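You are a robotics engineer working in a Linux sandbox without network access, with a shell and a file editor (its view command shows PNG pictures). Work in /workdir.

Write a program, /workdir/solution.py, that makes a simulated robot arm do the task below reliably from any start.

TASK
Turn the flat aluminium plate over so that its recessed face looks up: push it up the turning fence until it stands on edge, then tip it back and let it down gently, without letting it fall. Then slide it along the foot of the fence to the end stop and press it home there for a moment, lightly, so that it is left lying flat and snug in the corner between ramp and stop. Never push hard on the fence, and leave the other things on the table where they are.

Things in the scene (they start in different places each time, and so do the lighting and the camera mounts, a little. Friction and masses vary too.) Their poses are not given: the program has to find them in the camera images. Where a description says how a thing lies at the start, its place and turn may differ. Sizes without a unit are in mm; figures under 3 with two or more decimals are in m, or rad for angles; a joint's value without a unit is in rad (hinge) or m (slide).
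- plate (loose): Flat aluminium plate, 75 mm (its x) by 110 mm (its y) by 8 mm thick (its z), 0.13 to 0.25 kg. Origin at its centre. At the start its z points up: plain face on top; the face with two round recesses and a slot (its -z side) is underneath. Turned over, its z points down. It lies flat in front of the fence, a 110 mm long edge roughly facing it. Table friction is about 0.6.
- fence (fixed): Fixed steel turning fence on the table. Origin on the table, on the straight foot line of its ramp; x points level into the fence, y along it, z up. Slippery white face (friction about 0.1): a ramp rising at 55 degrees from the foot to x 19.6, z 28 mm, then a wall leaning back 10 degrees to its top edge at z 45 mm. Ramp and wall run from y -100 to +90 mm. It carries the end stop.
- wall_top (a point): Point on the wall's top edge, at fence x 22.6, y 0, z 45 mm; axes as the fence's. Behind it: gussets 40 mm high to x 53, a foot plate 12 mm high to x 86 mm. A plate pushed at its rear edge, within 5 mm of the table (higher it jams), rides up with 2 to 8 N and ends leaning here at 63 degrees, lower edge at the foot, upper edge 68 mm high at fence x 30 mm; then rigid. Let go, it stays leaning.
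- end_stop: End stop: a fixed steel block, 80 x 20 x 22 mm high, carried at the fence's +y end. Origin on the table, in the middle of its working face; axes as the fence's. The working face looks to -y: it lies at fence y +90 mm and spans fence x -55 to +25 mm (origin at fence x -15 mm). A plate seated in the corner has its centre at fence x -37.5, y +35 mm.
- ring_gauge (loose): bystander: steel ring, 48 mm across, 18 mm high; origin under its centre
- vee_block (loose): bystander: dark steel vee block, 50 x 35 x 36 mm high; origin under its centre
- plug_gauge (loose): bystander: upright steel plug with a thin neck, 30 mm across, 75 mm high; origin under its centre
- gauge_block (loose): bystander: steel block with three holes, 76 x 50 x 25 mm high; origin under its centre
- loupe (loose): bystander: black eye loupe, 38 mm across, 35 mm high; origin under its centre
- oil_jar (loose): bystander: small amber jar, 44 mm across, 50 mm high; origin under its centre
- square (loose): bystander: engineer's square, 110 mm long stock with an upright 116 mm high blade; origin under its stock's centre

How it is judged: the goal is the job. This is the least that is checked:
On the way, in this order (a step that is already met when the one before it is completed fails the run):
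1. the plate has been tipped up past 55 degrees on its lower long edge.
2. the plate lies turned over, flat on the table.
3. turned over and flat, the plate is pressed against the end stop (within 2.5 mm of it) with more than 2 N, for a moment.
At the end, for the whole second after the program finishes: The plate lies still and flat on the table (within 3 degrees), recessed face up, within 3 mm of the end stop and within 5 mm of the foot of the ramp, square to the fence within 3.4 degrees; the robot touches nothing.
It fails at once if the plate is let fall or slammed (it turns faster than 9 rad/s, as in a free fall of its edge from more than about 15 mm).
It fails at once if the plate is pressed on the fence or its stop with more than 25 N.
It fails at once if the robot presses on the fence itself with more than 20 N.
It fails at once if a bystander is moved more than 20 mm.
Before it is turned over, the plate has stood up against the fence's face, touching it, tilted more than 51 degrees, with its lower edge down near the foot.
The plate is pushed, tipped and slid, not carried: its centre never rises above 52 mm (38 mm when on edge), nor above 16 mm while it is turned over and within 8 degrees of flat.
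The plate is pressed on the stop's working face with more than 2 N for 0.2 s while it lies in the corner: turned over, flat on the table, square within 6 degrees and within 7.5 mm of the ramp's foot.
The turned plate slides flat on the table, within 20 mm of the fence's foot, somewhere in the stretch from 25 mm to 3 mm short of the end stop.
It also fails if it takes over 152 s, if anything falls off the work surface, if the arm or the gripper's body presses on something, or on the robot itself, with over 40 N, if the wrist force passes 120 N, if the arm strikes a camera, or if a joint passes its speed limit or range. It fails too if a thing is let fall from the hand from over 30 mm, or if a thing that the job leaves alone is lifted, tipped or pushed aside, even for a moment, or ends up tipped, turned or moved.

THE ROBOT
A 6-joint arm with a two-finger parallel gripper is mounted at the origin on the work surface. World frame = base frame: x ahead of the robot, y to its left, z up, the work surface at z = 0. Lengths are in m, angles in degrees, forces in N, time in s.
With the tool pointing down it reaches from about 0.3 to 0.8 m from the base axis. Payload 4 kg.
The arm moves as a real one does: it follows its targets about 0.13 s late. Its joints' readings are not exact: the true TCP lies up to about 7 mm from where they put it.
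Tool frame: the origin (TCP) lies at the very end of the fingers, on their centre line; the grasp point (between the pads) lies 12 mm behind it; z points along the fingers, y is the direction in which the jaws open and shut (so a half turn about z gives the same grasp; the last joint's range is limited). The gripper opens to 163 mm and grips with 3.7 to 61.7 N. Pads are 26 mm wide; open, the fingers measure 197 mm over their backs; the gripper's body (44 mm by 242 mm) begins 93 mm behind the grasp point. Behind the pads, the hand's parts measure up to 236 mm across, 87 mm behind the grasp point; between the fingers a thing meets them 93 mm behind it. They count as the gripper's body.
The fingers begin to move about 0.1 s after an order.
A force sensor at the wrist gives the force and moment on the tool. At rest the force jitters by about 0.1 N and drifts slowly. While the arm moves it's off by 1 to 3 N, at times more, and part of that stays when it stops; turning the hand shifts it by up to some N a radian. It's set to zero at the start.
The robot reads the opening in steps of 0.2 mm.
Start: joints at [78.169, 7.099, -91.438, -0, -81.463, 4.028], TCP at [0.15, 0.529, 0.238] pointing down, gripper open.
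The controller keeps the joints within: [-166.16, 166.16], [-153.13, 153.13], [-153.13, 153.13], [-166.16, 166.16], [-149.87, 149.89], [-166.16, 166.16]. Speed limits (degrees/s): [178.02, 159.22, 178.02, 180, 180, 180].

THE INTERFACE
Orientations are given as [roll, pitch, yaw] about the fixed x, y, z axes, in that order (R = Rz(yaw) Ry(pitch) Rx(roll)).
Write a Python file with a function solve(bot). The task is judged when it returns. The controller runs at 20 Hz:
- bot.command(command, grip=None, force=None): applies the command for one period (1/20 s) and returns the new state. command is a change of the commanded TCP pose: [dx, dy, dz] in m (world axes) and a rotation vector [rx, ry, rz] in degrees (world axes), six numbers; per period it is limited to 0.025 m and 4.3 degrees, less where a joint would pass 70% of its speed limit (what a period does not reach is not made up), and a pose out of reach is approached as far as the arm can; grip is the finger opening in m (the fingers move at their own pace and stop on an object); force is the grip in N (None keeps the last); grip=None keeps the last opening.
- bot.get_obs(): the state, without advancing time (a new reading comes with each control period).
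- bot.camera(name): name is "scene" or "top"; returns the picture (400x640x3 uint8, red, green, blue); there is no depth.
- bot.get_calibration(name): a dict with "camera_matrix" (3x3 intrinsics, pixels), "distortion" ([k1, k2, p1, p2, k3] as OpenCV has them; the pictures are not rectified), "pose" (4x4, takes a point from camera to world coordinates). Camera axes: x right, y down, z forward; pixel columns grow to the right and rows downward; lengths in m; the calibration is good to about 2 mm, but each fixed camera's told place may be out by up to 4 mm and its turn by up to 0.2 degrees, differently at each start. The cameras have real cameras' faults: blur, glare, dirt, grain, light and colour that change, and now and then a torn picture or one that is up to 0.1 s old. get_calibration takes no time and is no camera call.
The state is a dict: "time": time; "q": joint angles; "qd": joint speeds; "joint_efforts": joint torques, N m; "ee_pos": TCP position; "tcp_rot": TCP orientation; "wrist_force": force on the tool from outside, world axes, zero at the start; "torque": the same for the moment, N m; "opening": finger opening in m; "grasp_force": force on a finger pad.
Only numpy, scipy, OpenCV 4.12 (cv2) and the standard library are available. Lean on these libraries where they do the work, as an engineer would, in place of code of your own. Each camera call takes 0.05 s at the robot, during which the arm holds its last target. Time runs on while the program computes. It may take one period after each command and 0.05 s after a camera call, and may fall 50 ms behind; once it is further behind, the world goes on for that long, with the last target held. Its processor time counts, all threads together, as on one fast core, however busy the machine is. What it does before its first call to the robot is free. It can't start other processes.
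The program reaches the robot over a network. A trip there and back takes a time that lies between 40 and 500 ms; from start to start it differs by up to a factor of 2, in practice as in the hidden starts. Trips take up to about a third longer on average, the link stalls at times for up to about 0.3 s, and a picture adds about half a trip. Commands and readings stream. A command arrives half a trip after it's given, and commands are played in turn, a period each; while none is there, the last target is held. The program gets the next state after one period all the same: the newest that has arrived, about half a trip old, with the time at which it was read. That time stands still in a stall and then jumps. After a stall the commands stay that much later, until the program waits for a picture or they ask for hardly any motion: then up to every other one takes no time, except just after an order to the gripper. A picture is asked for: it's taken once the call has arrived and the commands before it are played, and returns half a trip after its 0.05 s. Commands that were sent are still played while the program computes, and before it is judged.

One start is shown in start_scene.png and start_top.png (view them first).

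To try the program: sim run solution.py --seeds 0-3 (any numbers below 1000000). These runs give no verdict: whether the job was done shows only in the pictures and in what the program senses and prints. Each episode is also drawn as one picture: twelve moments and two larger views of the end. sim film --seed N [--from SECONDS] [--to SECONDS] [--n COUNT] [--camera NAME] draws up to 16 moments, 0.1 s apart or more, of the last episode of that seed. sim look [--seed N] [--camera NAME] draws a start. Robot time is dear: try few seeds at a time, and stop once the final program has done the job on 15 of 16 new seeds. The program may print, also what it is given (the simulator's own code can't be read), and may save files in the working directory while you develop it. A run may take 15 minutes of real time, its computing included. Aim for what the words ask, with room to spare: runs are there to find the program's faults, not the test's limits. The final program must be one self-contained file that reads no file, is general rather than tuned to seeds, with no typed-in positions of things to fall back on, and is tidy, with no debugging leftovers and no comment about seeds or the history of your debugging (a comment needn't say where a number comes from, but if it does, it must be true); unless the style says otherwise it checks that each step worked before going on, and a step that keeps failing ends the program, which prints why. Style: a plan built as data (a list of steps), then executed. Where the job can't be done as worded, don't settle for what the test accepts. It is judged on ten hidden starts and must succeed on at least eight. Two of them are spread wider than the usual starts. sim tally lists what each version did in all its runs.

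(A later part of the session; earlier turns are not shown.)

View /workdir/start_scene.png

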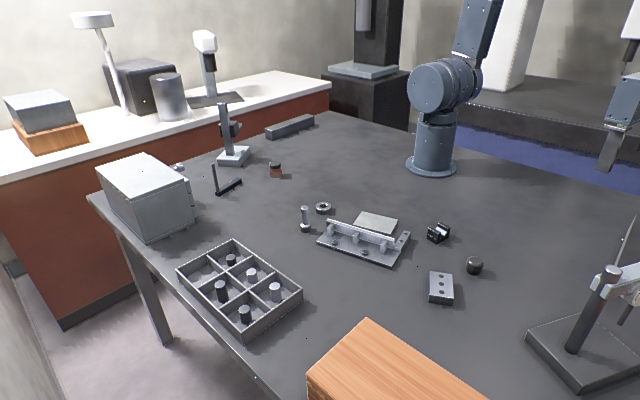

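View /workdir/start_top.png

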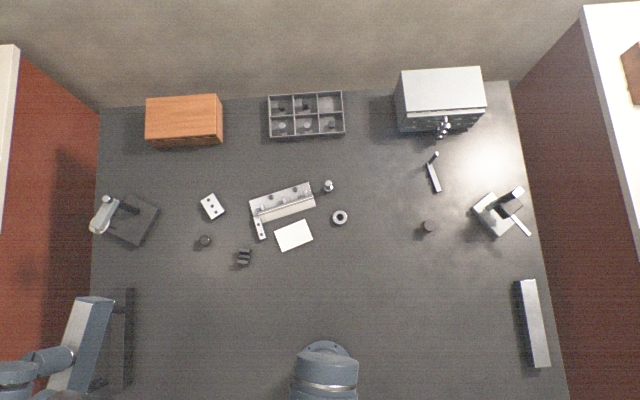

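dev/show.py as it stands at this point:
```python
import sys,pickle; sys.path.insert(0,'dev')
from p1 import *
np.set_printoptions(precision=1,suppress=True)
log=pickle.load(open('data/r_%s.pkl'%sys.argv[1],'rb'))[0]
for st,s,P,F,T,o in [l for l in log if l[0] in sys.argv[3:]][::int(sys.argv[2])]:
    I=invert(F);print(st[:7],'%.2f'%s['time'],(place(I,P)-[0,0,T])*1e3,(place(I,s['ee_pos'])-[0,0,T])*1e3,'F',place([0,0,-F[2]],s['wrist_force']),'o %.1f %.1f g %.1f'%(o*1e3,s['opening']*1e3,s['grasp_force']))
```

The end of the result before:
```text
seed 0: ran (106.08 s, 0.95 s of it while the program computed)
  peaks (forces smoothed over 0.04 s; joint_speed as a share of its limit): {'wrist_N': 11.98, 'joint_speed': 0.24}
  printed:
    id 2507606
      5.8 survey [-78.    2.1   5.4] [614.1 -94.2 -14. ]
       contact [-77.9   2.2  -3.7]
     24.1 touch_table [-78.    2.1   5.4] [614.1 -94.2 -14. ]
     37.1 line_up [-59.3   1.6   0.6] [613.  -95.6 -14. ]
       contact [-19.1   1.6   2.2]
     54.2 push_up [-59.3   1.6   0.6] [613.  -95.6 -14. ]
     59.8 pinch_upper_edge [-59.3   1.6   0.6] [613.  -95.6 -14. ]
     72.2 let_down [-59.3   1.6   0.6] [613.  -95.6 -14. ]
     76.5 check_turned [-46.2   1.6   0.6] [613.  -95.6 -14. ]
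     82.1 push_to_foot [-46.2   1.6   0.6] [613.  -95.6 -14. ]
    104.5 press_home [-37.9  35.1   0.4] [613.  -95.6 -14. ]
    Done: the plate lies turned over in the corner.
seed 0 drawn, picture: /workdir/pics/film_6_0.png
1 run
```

View /workdir/pics/film_6_0.png

```bash
cd /workdir; python3 dev/show.py 2507606 5 push_up pinch_upper_edge let_down | tail -n +14;  python3 dev/show.py 2507606 5 push_to_foot press_home| tail -n +14 | head -90; sim film --seed 0 --from 58 --to 72 --n 16
```

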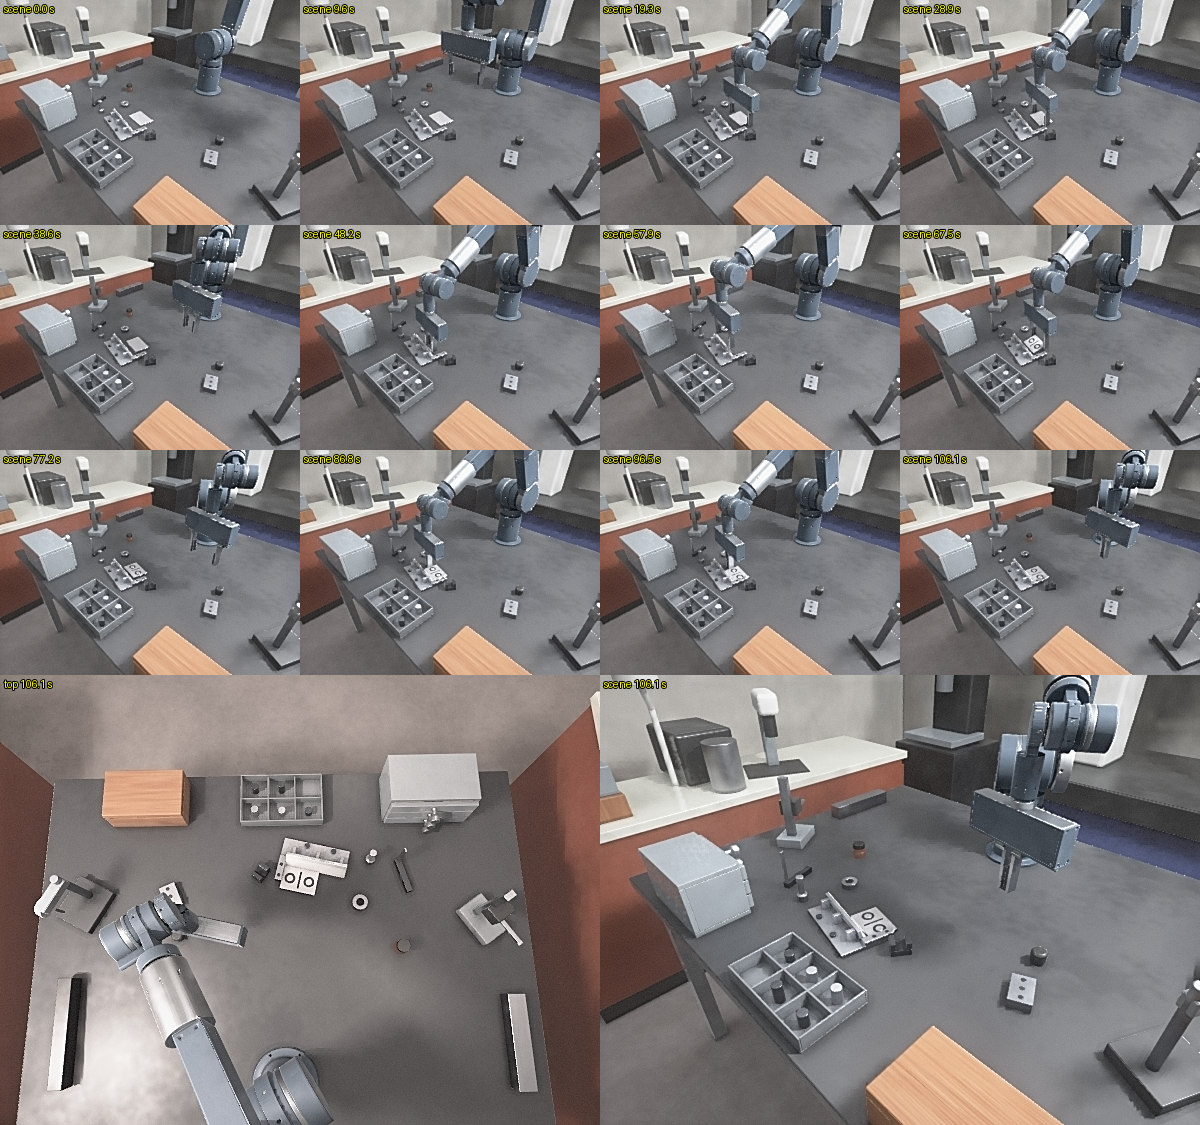

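```text
push_up 40.38 [-115.4    1.6    9.9] [-116.4    2.    43.7] F [-0.5 -0.4 -0.1] o 50.0 50.0 g 0.0
push_up 40.59 [-115.4    1.6    2. ] [-116.1    1.6   30.2] F [ 0.5 -0.2 -0.4] o 50.0 50.0 g 0.0
push_up 40.85 [-114.9    1.6    2. ] [-114.1    1.9   23.9] F [-0.  -0.5  0.7] o 50.0 50.0 g 0.0
push_up 41.12 [-113.7    1.6    2. ] [-115.9    1.5    6.4] F [-0.2 -0.1 -0.1] o 50.0 50.0 g 0.0
push_up 41.39 [-111.6    1.6    2. ] [-115.6    1.6    2.1] F [ 0.7 -0.2  0.1] o 50.0 50.0 g 0.0
push_up 41.64 [-108.7    1.6    2. ] [-115.8    1.4    1.6] F [ 0.4 -0.4  0.1] o 50.0 50.0 g 0.0
push_up 41.88 [-105.1    1.6    2. ] [-113.2    1.5    1.8] F [ 0.1 -0.4  0.3] o 50.0 50.0 g 0.0
push_up 42.08 [-100.8    1.6    2. ] [-110.3    1.7    2.2] F [ 0.7 -0.3 -0.2] o 50.0 50.0 g 0.0
push_up 42.33 [-96.    1.6   2. ] [-108.1    1.6    2.1] F [-1.  -0.8  0.6] o 50.0 50.0 g 0.8
push_up 42.64 [-90.6   1.6   2. ] [-103.     1.6    2.2] F [-0.2 -0.6 -0.6] o 50.0 50.0 g 0.4
push_up 42.84 [-84.9   1.6   2. ] [-99.4   1.6   2.3] F [-0.1  0.  -0.5] o 50.0 50.0 g 0.4
push_up 43.12 [-78.8   1.6   2. ] [-93.7   1.6   2.3] F [-0.9  0.1 -0.8] o 50.0 50.0 g 0.4
push_up 43.36 [-72.6   1.6   2. ] [-88.5   1.6   2.3] F [-0.8  0.2 -0.7] o 50.0 50.0 g 0.4
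push_up 43.58 [-66.4   1.6   2. ] [-85.1   1.6   2.1] F [-6.  -0.4  3.6] o 50.0 50.0 g 3.2
push_up 43.88 [-60.2   1.6   2. ] [-76.3   1.8   2.2] F [-1.5 -0.7 -0.4] o 50.0 50.0 g 1.1
push_up 44.14 [-54.2   1.6   2. ] [-69.5   1.8   2.3] F [-1.6  0.2 -0.7] o 50.0 50.0 g 0.9
push_up 44.36 [-48.4   1.6   2. ] [-65.1   1.8   2.1] F [-3.7  0.1 -1.4] o 50.0 50.0 g 1.7
push_up 44.62 [-43.1   1.6   2. ] [-59.1   1.8   2.3] F [-1.9 -0.9 -1.4] o 50.0 50.0 g 1.3
push_up 44.83 [-38.2   1.6   2. ] [-53.5   1.9   2.4] F [-1.1 -0.2 -0.9] o 50.0 50.0 g 0.6
push_up 45.08 [-33.9   1.6   2. ] [-48.2   1.9   2.4] F [-0.6 -0.8 -0.4] o 50.0 50.0 g 0.5
push_up 45.35 [-30.3   1.6   2. ] [-42.6   1.8   2.3] F [-0.7 -0.5 -0.9] o 50.0 50.0 g 0.5
push_up 45.56 [-27.4   1.6   2. ] [-38.6   1.8   2.3] F [-1.  -1.1 -1. ] o 50.0 50.0 g 0.5
push_up 45.87 [-25.3   1.6   2. ] [-33.4   1.8   2.3] F [-0.8 -0.5 -1.1] o 50.0 50.0 g 0.6
push_up 46.14 [-24.1   1.6   2. ] [-29.6   1.8   2.3] F [-0.9 -0.1 -0.9] o 50.0 50.0 g 0.6
push_up 46.30 [-23.6   1.6   2. ] [-27.7   1.7   2.3] F [-0.8 -0.6 -1.3] o 50.0 50.0 g 0.6
push_up 46.61 [-23.6   1.6   2. ] [-25.2   1.7   2.3] F [-0.6 -0.5 -1.2] o 50.0 50.0 g 0.6
push_up 46.88 [-23.6   1.6   2. ] [-23.9   1.7   2.3] F [-0.8 -0.2 -1. ] o 50.0 50.0 g 0.6
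push_up 47.05 [-23.6   1.6   2. ] [-23.6   1.7   2.3] F [-0.8 -0.3 -1.1] o 50.0 50.0 g 0.6
push_up 47.38 [-23.6   1.6   2. ] [-23.7   1.7   2.3] F [-0.9 -0.2 -1. ] o 50.0 50.0 g 0.6
push_up 47.63 [-23.4   1.6   2. ] [-23.7   1.7   2.3] F [-0.8 -0.4 -1. ] o 50.0 50.0 g 0.6
push_up 47.82 [-23.2   1.6   2. ] [-23.7   1.7   2.3] F [-0.8 -0.3 -1. ] o 50.0 50.0 g 0.6
push_up 48.10 [-23.    1.6   2. ] [-23.5   1.7   2.3] F [-0.7 -0.4 -1.3] o 50.0 50.0 g 0.6
push_up 48.39 [-22.8   1.6   2. ] [-23.3   1.8   2.3] F [-1.  -0.5 -0.8] o 50.0 50.0 g 0.6
push_up 48.62 [-22.6   1.6   2. ] [-23.1   1.8   2.3] F [-0.9 -0.8 -0.9] o 50.0 50.0 g 0.6
push_up 48.89 [-22.4   1.6   2. ] [-22.9   1.6   2.3] F [-0.8 -0.2 -1. ] o 50.0 50.0 g 0.6
push_up 49.14 [-22.2   1.6   2. ] [-22.7   1.6   2.3] F [-1.2 -0.1 -0.8] o 50.0 50.0 g 0.6
push_up 49.38 [-22.    1.6   2. ] [-22.5   1.7   2.3] F [-0.8 -0.3 -0.8] o 50.0 50.0 g 0.6
push_up 49.63 [-21.8   1.6   2. ] [-22.2   1.6   2.3] F [-0.9 -0.3 -1. ] o 50.0 50.0 g 0.6
push_up 49.84 [-21.6   1.6   2. ] [-22.1   1.6   2.3] F [-0.9 -0.4 -1.1] o 50.0 50.0 g 0.6
push_up 50.13 [-21.4   1.6   2. ] [-21.9   1.7   2.3] F [-0.7 -0.2 -1.1] o 50.0 50.0 g 0.6
push_up 50.38 [-21.2   1.6   2. ] [-21.7   1.7   2.3] F [-0.6 -0.4 -1. ] o 50.0 50.0 g 0.6
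push_up 50.64 [-21.    1.6   2. ] [-21.4   1.6   2.3] F [-0.9  0.1 -1.2] o 50.0 50.0 g 0.6
push_up 50.88 [-20.8   1.6   2. ] [-21.3   1.5   2.3] F [-1.  -0.1 -0.9] o 50.0 50.0 g 0.6
push_up 51.14 [-20.6   1.6   2. ] [-21.1   1.6   2.3] F [-1.1 -0.3 -1. ] o 50.0 50.0 g 0.6
push_up 51.33 [-20.4   1.6   2. ] [-20.9   1.6   2.3] F [-0.9 -0.4 -0.9] o 50.0 50.0 g 0.6
push_up 51.62 [-20.2   1.6   2. ] [-20.7   1.6   2.3] F [-0.7 -0.4 -1. ] o 50.0 50.0 g 0.6
push_up 51.83 [-20.    1.6   2. ] [-20.5   1.7   2.3] F [-0.8 -0.6 -1. ] o 50.0 50.0 g 0.6
push_up 52.11 [-19.8   1.6   2. ] [-20.3   1.7   2.3] F [-0.8 -0.4 -1.2] o 50.0 50.0 g 0.6
push_up 52.38 [-19.6   1.6   2. ] [-20.    1.6   2.3] F [-0.8 -0.2 -1.2] o 50.0 50.0 g 0.6
push_up 52.62 [-19.4   1.6   2. ] [-19.9   1.6   2.3] F [-0.8 -0.3 -1.2] o 50.0 50.0 g 0.6
push_up 52.86 [-19.2   1.6   2. ] [-19.7   1.6   2.3] F [-0.5 -0.5 -1.3] o 50.0 50.0 g 0.6
push_up 53.12 [-19.    1.6   2. ] [-19.6   1.6   2.3] F [-1.1 -0.5 -1. ] o 50.0 50.0 g 0.7
push_up 53.39 [-18.8   1.6   2. ] [-19.4   1.6   2.3] F [-1.7 -0.6 -1. ] o 50.0 50.0 g 1.0
push_up 53.64 [-18.6   1.6   2. ] [-19.3   1.7   2.2] F [-2.7 -0.7 -0.5] o 50.0 50.0 g 1.5
push_up 53.83 [-18.4   1.6   2. ] [-19.2   1.6   2.2] F [-3.9  0.2  0.1] o 50.0 50.0 g 2.1
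push_up 54.12 [-19.2   1.6   2. ] [-19.1   1.6   2.2] F [-5.1 -0.6  1. ] o 50.0 50.0 g 2.7
pinch_u 54.31 [-24.    1.6   2. ] [-19.1   1.6   2.2] F [-5.6 -0.6  1.5] o 50.0 50.0 g 3.0
pinch_u 54.57 [-30.    1.6   2. ] [-19.1   1.6   2.2] F [-6.3 -0.6  1.9] o 50.5 50.0 g 3.3
pinch_u 54.83 [-30.    1.6  10.4] [-19.4   1.6   2.2] F [-1.1 -0.   0.1] o 65.3 50.0 g 0.7
pinch_u 55.12 [-30.    1.6  30.7] [-24.7   0.7   2.5] F [ 0.8 -0.9 -0.2] o 92.8 50.0 g 0.0
pinch_u 55.38 [-30.    1.6  51. ] [-29.7   0.4   3.3] F [ 0.7 -0.1  0.3] o 116.9 50.9 g 0.0
pinch_u 55.60 [-30.    1.6  59.3] [-31.5   1.   10.7] F [ 0.8 -0.8 -0.6] o 124.0 62.3 g 0.0
pinch_u 55.81 [-30.    1.6  59.3] [-30.7   1.5  29. ] F [ 0.2  0.2 -0.9] o 124.0 83.1 g 0.0
pinch_u 56.02 [-30.    1.6  59.3] [-29.7   1.7  48. ] F [ 1.4 -0.3  0.9] o 124.0 107.2 g 0.0
pinch_u 56.39 [-30.    1.6  59.3] [-29.9   1.7  59.5] F [ 0.5 -0.3 -0.1] o 124.0 124.0 g 0.0
pinch_u 56.62 [-29.    1.6  59.3] [-30.1   1.7  59.5] F [ 0.6 -0.3 -0.2] o 124.0 124.0 g 0.0
pinch_u 56.89 [-18.7   1.3  59.3] [-30.1   1.7  59.5] F [ 0.3 -0.3 -0.2] o 124.0 124.0 g 0.0
pinch_u 57.11 [-1.1  0.8 59.3] [-30.1   1.8  59.5] F [ 0.3 -0.4 -0.4] o 124.0 124.0 g 0.0
pinch_u 57.34 [16.5  0.3 59.3] [-26.6   2.4  61.6] F [ 0.4 -1.1  0.2] o 124.0 124.0 g 0.0
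pinch_u 57.58 [26.9  0.  59.3] [-15.4   3.5  60.1] F [ 0.5 -0.2  0.7] o 124.0 124.0 g 0.0
pinch_u 57.88 [27.8 -0.  59.3] [ 7.   1.1 59.5] F [ 0.8 -1.1 -0.4] o 122.4 124.0 g 0.0
pinch_u 58.11 [27.8 -0.  59.3] [20.9  0.4 59.4] F [ 0.7 -0.3  0.3] o 116.6 124.0 g 0.0
pinch_u 58.37 [27.8 -0.  59.3] [27.6  0.2 59.5] F [ 0.4 -0.3  0.5] o 108.9 124.0 g 0.0
pinch_u 58.62 [27.8 -0.  59.3] [27.6  0.2 59.5] F [ 0.2 -0.4  0. ] o 102.5 121.6 g 0.0
pinch_u 58.85 [27.8 -0.  59.3] [27.6  0.2 59.6] F [ 0.3 -0.1 -0. ] o 100.0 116.0 g 0.0
pinch_u 59.06 [27.8 -0.  59.3] [28.   0.2 59.9] F [0.6 0.5 0.3] o 100.0 109.9 g 4.0
pinch_u 59.32 [27.8 -0.  59.3] [28.   0.2 59.9] F [ 0.5  0.3 -0.1] o 100.0 109.9 g 4.0
pinch_u 59.63 [27.8 -0.  59.3] [28.   0.2 59.9] F [ 0.4  0.4 -0.1] o 100.0 109.9 g 4.0
let_dow 59.85 [27.8  0.  59.4] [28.   0.2 59.8] F [0.9 0.5 1. ] o 100.0 109.9 g 4.0
let_dow 60.13 [27.5  0.  59.5] [28.   0.2 59.8] F [0.6 0.3 1.5] o 100.0 109.9 g 4.0
let_dow 60.36 [26.7  0.  59.8] [28.   0.2 59.8] F [0.6 0.3 1.5] o 100.0 109.9 g 4.0
let_dow 60.63 [25.4  0.  60.3] [28.   0.2 59.8] F [0.3 0.5 1.6] o 100.0 109.9 g 4.0
let_dow 60.85 [23.6 -0.  60.9] [28.   0.1 59.6] F [1.5 1.5 1.1] o 100.0 109.9 g 4.0
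let_dow 61.09 [21.4 -0.  61.7] [26.4 -1.2 60.2] F [ 0.8  0.4 -0.2] o 100.0 109.9 g 4.0
let_dow 61.38 [18.6  0.  62.4] [24.8 -1.3 60.8] F [ 0.5 -1.9  0.8] o 100.0 109.9 g 4.0
let_dow 61.64 [15.4  0.  63.2] [22.7 -0.3 61.6] F [ 0.9 -2.   0.2] o 100.0 109.9 g 4.0
let_dow 61.77 [11.8 -0.  63.9] [21.5 -0.1 62. ] F [ 0.8 -1.5  0.5] o 100.0 109.9 g 4.0
let_dow 62.11 [ 7.7 -0.  64.4] [17.9 -0.  63.2] F [ 1.3 -2.4  1.7] o 100.0 109.9 g 4.0
let_dow 62.38 [ 3.2 -0.  64.6] [14.5 -0.  64.1] F [ 1.2 -2.9  3.9] o 100.0 109.9 g 4.0
let_dow 62.63 [-1.6  0.  64.6] [11.  -0.  64.8] F [ 0.9 -3.5  4.8] o 100.0 109.9 g 4.0
let_dow 62.77 [-6.9 -0.  64.6] [ 8.7 -0.  65.2] F [ 1.6 -4.5  4.6] o 100.0 109.9 g 4.0
let_dow 63.10 [-12.5  -0.   64.4] [ 3.  -0.  65.8] F [ 0.3 -3.5  6.2] o 100.0 109.9 g 4.0
let_dow 63.33 [-18.2  -0.   63.7] [-1.9 -0.1 65.6] F [ 0.1 -4.4  5.8] o 100.0 109.9 g 4.0
let_dow 63.62 [-24.1   0.   62.5] [-8.   0.2 65.1] F [ 1.1 -3.4  3.3] o 100.0 109.9 g 4.0
let_dow 63.88 [-30.   -0.   60.7] [-13.6   0.2  64.6] F [ 0.6 -1.9  2.9] o 100.0 109.9 g 4.0
let_dow 64.14 [-36.   -0.   58.3] [-19.9   0.2  63.6] F [-0.2 -0.6  2.7] o 100.0 109.9 g 4.0
let_dow 64.39 [-41.7  -0.   55.4] [-25.8   0.2  62.1] F [-0.4 -0.6  2.1] o 100.0 109.9 g 4.0
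let_dow 64.60 [-47.2   0.   52. ] [-32.6   0.2  60.1] F [ 0.2 -0.4 -0.4] o 100.0 109.9 g 4.0
let_dow 64.88 [-52.4   0.   48.2] [-36.9   1.5  58.5] F [-1.4  0.8  4.4] o 100.0 109.9 g 4.0
let_dow 65.13 [-57.1  -0.   44.1] [-43.1   0.6  54.8] F [-1.5  1.7  2.7] o 100.0 109.9 g 4.0
let_dow 65.36 [-61.3   0.   39.8] [-48.1   0.1  51.6] F [-0.9  2.   2.2] o 100.0 109.9 g 4.0
let_dow 65.57 [-65.1   0.   35.3] [-52.3  -0.   48.5] F [-1.   1.3  2.7] o 100.0 109.9 g 4.0
let_dow 65.88 [-68.4   0.   30.7] [-58.2  -0.   43.3] F [-1.2  1.   1.7] o 100.0 109.9 g 4.0
let_dow 66.12 [-71.1  -0.   26.2] [-61.5  -0.1  39.5] F [ 0.2 -0.1 -0.4] o 100.0 109.9 g 4.0
let_dow 66.34 [-73.4   0.   21.8] [-64.6  -0.1  36.4] F [-0.7  0.4  0.9] o 100.0 109.9 g 4.0
let_dow 66.58 [-75.    0.   17.6] [-68.   -0.   31.6] F [-1.1 -0.6  0.6] o 100.0 109.9 g 4.0
let_dow 66.85 [-76.3  -0.   13.6] [-70.8   0.   26.9] F [-0.9 -0.5 -0.3] o 100.0 109.9 g 4.0
let_dow 67.13 [-77.2  -0.   10.1] [-72.9   0.1  21.8] F [-0.1 -0.2  0.2] o 100.0 109.9 g 4.0
let_dow 67.36 [-77.9   0.    6.9] [-73.4   0.1  19.9] F [-0.7 -0.4  0.4] o 100.0 109.9 g 4.0
let_dow 67.59 [-78.4  -0.    4.1] [-75.4  -0.1  15.4] F [ 1.   0.3 -0.4] o 100.0 109.9 g 4.0
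let_dow 67.88 [-78.7  -0.    1.9] [-77.1  -0.4  10.4] F [ 1.   0.3 -0.6] o 100.0 109.9 g 4.0
let_dow 68.11 [-78.8  -0.    0.7] [-77.8  -0.5   7.4] F [ 0.1  0.6 -0.4] o 100.0 109.9 g 4.0
let_dow 68.38 [-78.9  -0.    0.7] [-78.4  -0.6   4.4] F [ 0.6 -0.7 -0.6] o 100.0 109.9 g 4.0
let_dow 68.59 [-79.    0.    0.7] [-78.7  -0.2   2.4] F [ 0.5 -1.7 -0.5] o 100.0 109.9 g 4.0
let_dow 68.88 [-79.    0.    0.7] [-78.9   0.1   0.9] F [ 0.5 -0.9 -0.5] o 100.0 109.9 g 4.0
let_dow 69.08 [-79.    0.    0.7] [-78.9   0.1   0.9] F [ 0.7 -0.9 -0.4] o 100.0 109.9 g 4.0
let_dow 69.35 [-79.    0.    0.7] [-79.    0.2   0.8] F [ 1.  -0.4 -0.6] o 100.0 109.9 g 4.0
let_dow 69.63 [-79.    0.    0.7] [-79.    0.2   0.8] F [ 1.1 -0.3 -0.6] o 100.0 109.9 g 4.0
let_dow 69.78 [-79.    0.    0.7] [-79.    0.2   0.8] F [ 1.1 -0.1 -0.5] o 101.0 109.9 g 4.0
let_dow 70.11 [-79.    0.    0.7] [-79.    0.2   0.8] F [ 1.1 -0.2 -0.6] o 104.9 109.9 g 4.0
let_dow 70.38 [-79.    0.    0.7] [-79.    0.2   0.8] F [ 1.2 -0.2 -0.6] o 110.7 109.9 g 4.0
let_dow 70.57 [-79.    0.    0.7] [-79.    0.2   0.8] F [ 1.1 -0.2 -0.6] o 116.9 109.9 g 4.0
let_dow 70.89 [-79.    0.    0.7] [-79.    0.2   0.8] F [ 1.  -0.1 -0.5] o 121.7 109.9 g 4.0
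let_dow 71.13 [-79.    0.    0.7] [-79.1   0.2   0.8] F [ 0.2 -0.3  0. ] o 123.9 112.0 g 0.0
let_dow 71.37 [-79.    0.    0.7] [-79.1   0.2   0.8] F [ 0.1 -0.4  0.1] o 124.0 117.5 g 0.0
let_dow 71.63 [-79.    0.    0.7] [-79.1   0.2   0.8] F [ 0.2 -0.3  0.1] o 124.0 122.4 g 0.0
let_dow 71.83 [-79.    0.    0.7] [-79.1   0.2   0.8] F [ 0.2 -0.5  0.1] o 124.0 123.8 g 0.0
let_dow 72.12 [-79.    0.    0.7] [-79.1   0.2   0.8] F [ 0.2 -0.4 -0.1] o 124.0 124.0 g 0.0
push_to 79.88 [-102.3    1.6    9.9] [-102.8    1.9   62.1] F [ 0.6  1.2 -0.3] o 50.0 50.0 g 0.0
push_to 80.11 [-102.3    1.6    2. ] [-103.3    1.6   33.8] F [ 0.6 -0.5 -0.8] o 50.0 50.0 g 0.0
push_to 80.36 [-101.2    1.6    2. ] [-101.     1.8   28.8] F [ 0.7 -0.5  0.7] o 50.0 50.0 g 0.0
push_to 80.61 [-98.4   1.6   2. ] [-102.2    1.6   13.9] F [-0.1  0.1  0.3] o 50.0 50.0 g 0.0
push_to 80.83 [-94.6   1.6   2. ] [-102.9    1.5    3. ] F [ 0.2 -0.  -0.1] o 50.0 50.0 g 0.0
push_to 81.03 [-91.1   1.6   2. ] [-102.5    1.5    2. ] F [ 0.4 -0.5  0.1] o 50.0 50.0 g 0.0
push_to 81.33 [-88.9   1.6   2. ] [-99.6   1.4   1.6] F [ 0.1 -0.   0. ] o 50.0 50.0 g 0.0
push_to 81.57 [-88.5   1.6   2. ] [-95.7   1.5   2. ] F [-2.8 -0.   2.5] o 50.0 50.0 g 1.4
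push_to 81.88 [-88.7   1.6   2. ] [-90.9   1.6   2.2] F [-0.4 -0.2 -0.7] o 50.0 50.0 g 0.4
push_to 82.08 [-91.9   1.6   2. ] [-89.1   1.6   2.2] F [-0.3 -1.  -0.9] o 50.0 50.0 g 0.4
press_h 82.36 [-92.5   1.6  10.6] [-88.5   1.6   2.3] F [-0.5 -0.3 -0.5] o 50.0 50.0 g 0.4
press_h 82.59 [-92.5   1.6  30. ] [-88.6   1.5   2.4] F [ 0.8 -0.5 -0.1] o 49.7 50.0 g 0.0
press_h 82.88 [-84.4  -9.7  30. ] [-92.    0.9   4.2] F [ 1.1 -0.6 -0. ] o 39.7 50.0 g 0.0
press_h 83.10 [-65.  -36.9  30. ] [-94.2   0.5  22.8] F [ 0.5 -0.2  0.4] o 21.1 50.0 g 0.0
press_h 83.37 [-45.6 -64.2  30. ] [-90.    0.   31.9] F [ 0.2  0.2 -0.7] o 4.8 48.1 g 0.0
press_h 83.62 [-37.5 -75.4  30. ] [-75.3 -21.6  30.4] F [ 1.5 -1.4  0.2] o 0.0 35.1 g 0.0
press_h 83.88 [-37.5 -75.4  30. ] [-54.5 -51.6  30. ] F [ 0.6 -0.9  1.1] o 0.0 16.3 g 0.0
press_h 84.01 [-37.5 -75.4  28.6] [-45.2 -64.7  30. ] F [ 1.3 -1.  -0.1] o 0.0 7.4 g 0.0
press_h 84.33 [-37.5 -75.4  16. ] [-37.8 -75.3  30.1] F [ 0.5 -0.1 -0.1] o 0.0 0.5 g 0.0
press_h 84.57 [-37.5 -75.4   3.4] [-37.8 -75.3  30.1] F [ 0.5 -0.1  0.1] o 0.0 0.5 g 0.0
press_h 84.84 [-37.5 -75.1   2. ] [-36.7 -75.2  27.1] F [-0.1  0.1  0.9] o 0.0 0.5 g 0.0
press_h 85.12 [-37.5 -73.1   2. ] [-36.7 -75.2   9.5] F [-0.4 -0.1  0.8] o 0.0 0.5 g 0.0
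press_h 85.35 [-37.5 -69.4   2. ] [-37.8 -75.2   2.2] F [ 0.1 -0.3  0.2] o 0.0 0.5 g 0.0
press_h 85.53 [-37.5 -64.5   2. ] [-37.4 -75.2   2.2] F [ 0.3 -0.5  0.2] o 0.0 0.5 g 0.0
press_h 85.80 [-37.5 -58.9   2. ] [-37.8 -74.5   1.9] F [ 0.4 -0.6  0.3] o 0.0 0.5 g 0.0
press_h 86.05 [-37.5 -53.1   2. ] [-37.8 -69.3   1.8] F [ 0.3 -1.8  0.4] o 0.0 0.5 g 0.9
press_h 86.28 [-37.5 -47.9   2. ] [-37.7 -64.3   1.8] F [ 1.  -1.9  0.4] o 0.0 0.5 g 0.8
press_h 86.62 [-37.5 -43.7   2. ] [-37.7 -56.2   2.1] F [ 0.5 -1.  -0.5] o 0.0 0.5 g 0.4
press_h 86.86 [-37.5 -40.9   2. ] [-37.7 -51.    2.1] F [-0.4 -1.1 -0.3] o 0.0 0.5 g 0.4
press_h 87.12 [-37.5 -40.    2. ] [-37.7 -45.8   2.1] F [ 0.4 -1.2 -0.4] o 0.0 0.5 g 0.4
press_h 87.29 [-37.5 -40.    2. ] [-37.8 -43.3   2.1] F [ 0.4 -0.7 -0.7] o 0.0 0.5 g 0.4
press_h 87.60 [-37.5 -40.    2. ] [-37.9 -40.4   2.1] F [ 0.4 -1.5 -0.9] o 0.0 0.5 g 0.4
press_h 87.84 [-37.5 -40.    2. ] [-37.9 -40.    2.1] F [ 0.5 -1.4 -0.8] o 0.0 0.5 g 0.4
press_h 88.10 [-37.5 -40.    2. ] [-37.9 -40.    2.1] F [ 0.4 -1.4 -0.7] o 0.1 0.5 g 0.4
press_h 88.38 [-37.5 -40.    2. ] [-37.9 -40.    2.1] F [ 0.3 -1.4 -0.7] o 0.5 0.5 g 0.4
press_h 88.60 [-37.5 -40.    2. ] [-37.5 -39.9   2.4] F [ 0.1 -1.2 -0.4] o 0.8 0.5 g 0.3
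press_h 88.87 [-37.5 -40.    2. ] [-37.4 -39.9   2.5] F [-0.  -1.1 -0.4] o 1.2 0.5 g 0.3
press_h 89.08 [-37.5 -40.    2. ] [-37.4 -39.9   2.5] F [ 0.1 -1.3 -0.5] o 1.5 0.5 g 0.4
press_h 89.36 [-37.5 -40.    2. ] [-37.4 -39.9   2.5] F [ 0.3 -1.4 -0.5] o 1.9 0.9 g 0.4
press_h 89.61 [-37.5 -40.    2. ] [-37.4 -39.9   2.5] F [ 0.3 -1.5 -0.7] o 2.2 1.3 g 0.4
press_h 89.82 [-37.5 -40.    2. ] [-37.3 -39.9   2.5] F [ 0.3 -1.2 -0.6] o 2.6 1.4 g 0.4
press_h 90.11 [-37.5 -40.    2. ] [-37.4 -39.9   2.5] F [ 0.2 -1.2 -0.7] o 2.9 2.0 g 0.4
press_h 90.38 [-37.5 -40.    2. ] [-37.4 -39.9   2.5] F [ 0.2 -1.3 -0.7] o 3.3 2.4 g 0.4
press_h 90.61 [-37.5 -40.    2. ] [-37.4 -39.9   2.5] F [ 0.2 -1.4 -0.6] o 3.6 2.5 g 0.4
press_h 90.86 [-37.5 -40.    2. ] [-37.3 -39.9   2.5] F [ 0.2 -1.4 -0.7] o 4.0 2.9 g 0.4
press_h 91.12 [-37.5 -40.    2. ] [-37.4 -39.9   2.5] F [ 0.2 -1.4 -0.7] o 4.3 3.3 g 0.4
press_h 91.37 [-37.5 -40.    2. ] [-37.4 -39.9   2.5] F [ 0.3 -1.3 -0.6] o 4.7 3.6 g 0.4
press_h 91.59 [-37.5 -40.    2. ] [-37.4 -39.9   2.5] F [ 0.3 -1.3 -0.7] o 5.0 4.0 g 0.4
press_h 91.80 [-37.5 -40.    2. ] [-37.3 -39.9   2.5] F [ 0.3 -1.4 -0.6] o 5.4 4.2 g 0.4
press_h 92.12 [-37.5 -40.    2. ] [-37.4 -39.9   2.5] F [ 0.3 -1.3 -0.7] o 5.7 4.7 g 0.4
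press_h 92.26 [-37.5 -40.    2. ] [-37.4 -39.9   2.5] F [ 0.3 -1.3 -0.6] o 6.1 4.9 g 0.4
press_h 92.41 [-37.5 -40.    2. ] [-37.4 -39.9   2.5] F [ 0.2 -1.4 -0.7] o 6.4 5.1 g 0.4
press_h 92.85 [-37.5 -40.    2. ] [-37.4 -39.9   2.5] F [ 0.3 -1.4 -0.8] o 6.8 5.6 g 0.4
press_h 93.10 [-37.5 -40.    2. ] [-37.4 -39.9   2.5] F [ 0.2 -1.4 -0.8] o 7.1 6.0 g 0.4
press_h 93.33 [-37.5 -40.    2. ] [-37.4 -39.9   2.5] F [ 0.3 -1.5 -0.7] o 7.5 6.2 g 0.5
press_h 93.62 [-37.5 -40.    2. ] [-37.4 -40.    2.5] F [-0.7 -6.1 -0.1] o 7.8 6.5 g 2.7
press_h 93.86 [-37.5 -40.    2. ] [-37.4 -40.    2.5] F [-1.2 -8.5  0.3] o 8.2 6.7 g 4.0
press_h 94.10 [-37.5 -40.    2. ] [-37.4 -40.    2.5] F [-1.4 -8.4  0.3] o 8.5 6.7 g 4.0
press_h 94.37 [-37.5 -40.    2. ] [-37.4 -40.    2.5] F [-1.3 -8.5  0.3] o 8.9 6.7 g 4.0
press_h 94.62 [-37.5 -40.    2. ] [-37.4 -40.    2.5] F [-1.2 -8.5  0.2] o 9.2 6.7 g 4.0
press_h 94.87 [-37.5 -40.    2. ] [-37.4 -40.    2.5] F [-1.2 -8.5  0.2] o 9.6 6.7 g 4.0
press_h 95.11 [-37.5 -40.    2. ] [-37.4 -40.    2.5] F [-1.4 -8.3  0.2] o 9.9 6.7 g 4.0
press_h 95.28 [-37.5 -40.    2. ] [-37.4 -40.    2.5] F [-1.3 -8.5  0.2] o 10.3 6.7 g 4.0
press_h 95.62 [-37.5 -40.    2. ] [-37.4 -40.    2.5] F [-1.4 -8.5  0.3] o 10.6 6.7 g 4.0
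press_h 95.81 [-37.5 -40.    2. ] [-37.4 -40.    2.5] F [-1.3 -8.4  0.3] o 11.0 6.7 g 4.0
press_h 96.12 [-37.5 -40.    2. ] [-37.4 -40.    2.5] F [-1.5 -8.4  0.1] o 11.3 6.7 g 4.0
press_h 96.33 [-37.5 -40.    2. ] [-37.4 -40.    2.5] F [-1.2 -8.4  0.2] o 11.7 6.7 g 4.0
press_h 96.61 [-37.5 -40.    2. ] [-37.4 -40.    2.5] F [-1.4 -8.5  0.3] o 12.0 6.7 g 4.0
press_h 96.84 [-37.5 -40.    2. ] [-37.4 -40.    2.5] F [-1.2 -8.5  0.2] o 12.4 6.7 g 4.0
press_h 97.04 [-37.5 -40.    2. ] [-37.4 -40.    2.5] F [-1.4 -8.4  0.2] o 12.7 6.7 g 4.0
press_h 97.33 [-37.5 -40.    2. ] [-37.4 -40.    2.5] F [-1.3 -8.4  0.3] o 13.1 6.7 g 4.0
press_h 97.57 [-37.5 -40.    2. ] [-37.4 -40.    2.5] F [-1.3 -8.4  0.2] o 13.4 6.7 g 4.0
press_h 97.84 [-37.5 -40.    2. ] [-37.4 -40.    2.5] F [-1.2 -8.3  0.2] o 13.8 6.7 g 4.0
press_h 98.10 [-37.5 -40.    2. ] [-37.4 -40.    2.5] F [-1.4 -8.4  0.3] o 13.9 6.7 g 4.0
press_h 98.33 [-37.5 -40.    2. ] [-37.4 -40.    2.5] F [-1.3 -8.4  0.3] o 13.9 6.7 g 4.0
press_h 98.62 [-37.5 -40.    2. ] [-37.4 -40.    2.5] F [-1.3 -8.4  0.4] o 13.9 6.7 g 4.0
press_h 98.88 [-37.5 -40.    2. ] [-37.4 -40.    2.5] F [-1.3 -8.4  0.2] o 13.9 6.7 g 4.0
press_h 99.09 [-37.5 -40.    2. ] [-37.4 -40.    2.5] F [-1.2 -8.4  0.3] o 9.6 6.7 g 4.0
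press_h 99.35 [-37.5 -40.    2. ] [-37.4 -40.    2.5] F [-1.2 -8.5  0.2] o 0.0 6.7 g 4.0
press_h 99.61 [-37.5 -40.    2. ] [-37.4 -40.    2.5] F [-1.4 -8.3  0.2] o 0.0 6.7 g 4.0
press_h 99.85 [-37.5 -40.    2. ] [-37.4 -40.    2.5] F [-1.2 -8.4  0.3] o 0.0 6.7 g 4.0
press_h 100.05 [-37.5 -40.   16.5] [-37.1 -39.8   2.6] F [ 0.4 -0.3 -0.1] o 0.0 0.7 g 0.0
press_h 100.37 [-37.5 -40.   65.3] [-37.1 -39.8   2.6] F [ 0.3 -0.5 -0.2] o 0.0 0.5 g 0.0
press_h 100.61 [-37.5 -40.  117.7] [-37.1 -39.8   2.6] F [ 0.2 -0.4  0. ] o 0.0 0.5 g 0.0
press_h 100.87 [-37.5 -40.  140. ] [-38.9 -40.   24.1] F [ 2.1  0.6 -1.4] o 0.0 0.5 g 0.0
press_h 101.08 [-48.  -27.8 140. ] [-36.8 -39.8  69.9] F [ 1.  -0.7 -1.5] o 0.0 0.5 g 0.0
press_h 101.36 [-77.6   6.6 140. ] [-35.8 -39.7 127. ] F [ 1.1 -1.2  1.4] o 0.0 0.5 g 0.0
press_h 101.58 [-121.1   57.1  140. ] [-36.8 -39.4 140.7] F [ 0.6 -1.  -0.6] o 0.0 0.5 g 0.0
press_h 101.85 [-170.7  114.7  140. ] [-52.5 -23.2 139.8] F [ 0.1 -1.6  0.1] o 0.0 0.5 g 0.0
press_h 102.12 [-217.7  169.2  140. ] [-87.3  17.4 140.7] F [ 1.2 -0.2 -0. ] o 0.0 0.5 g 0.0
picture: /workdir/pics/part_0_0.png
```

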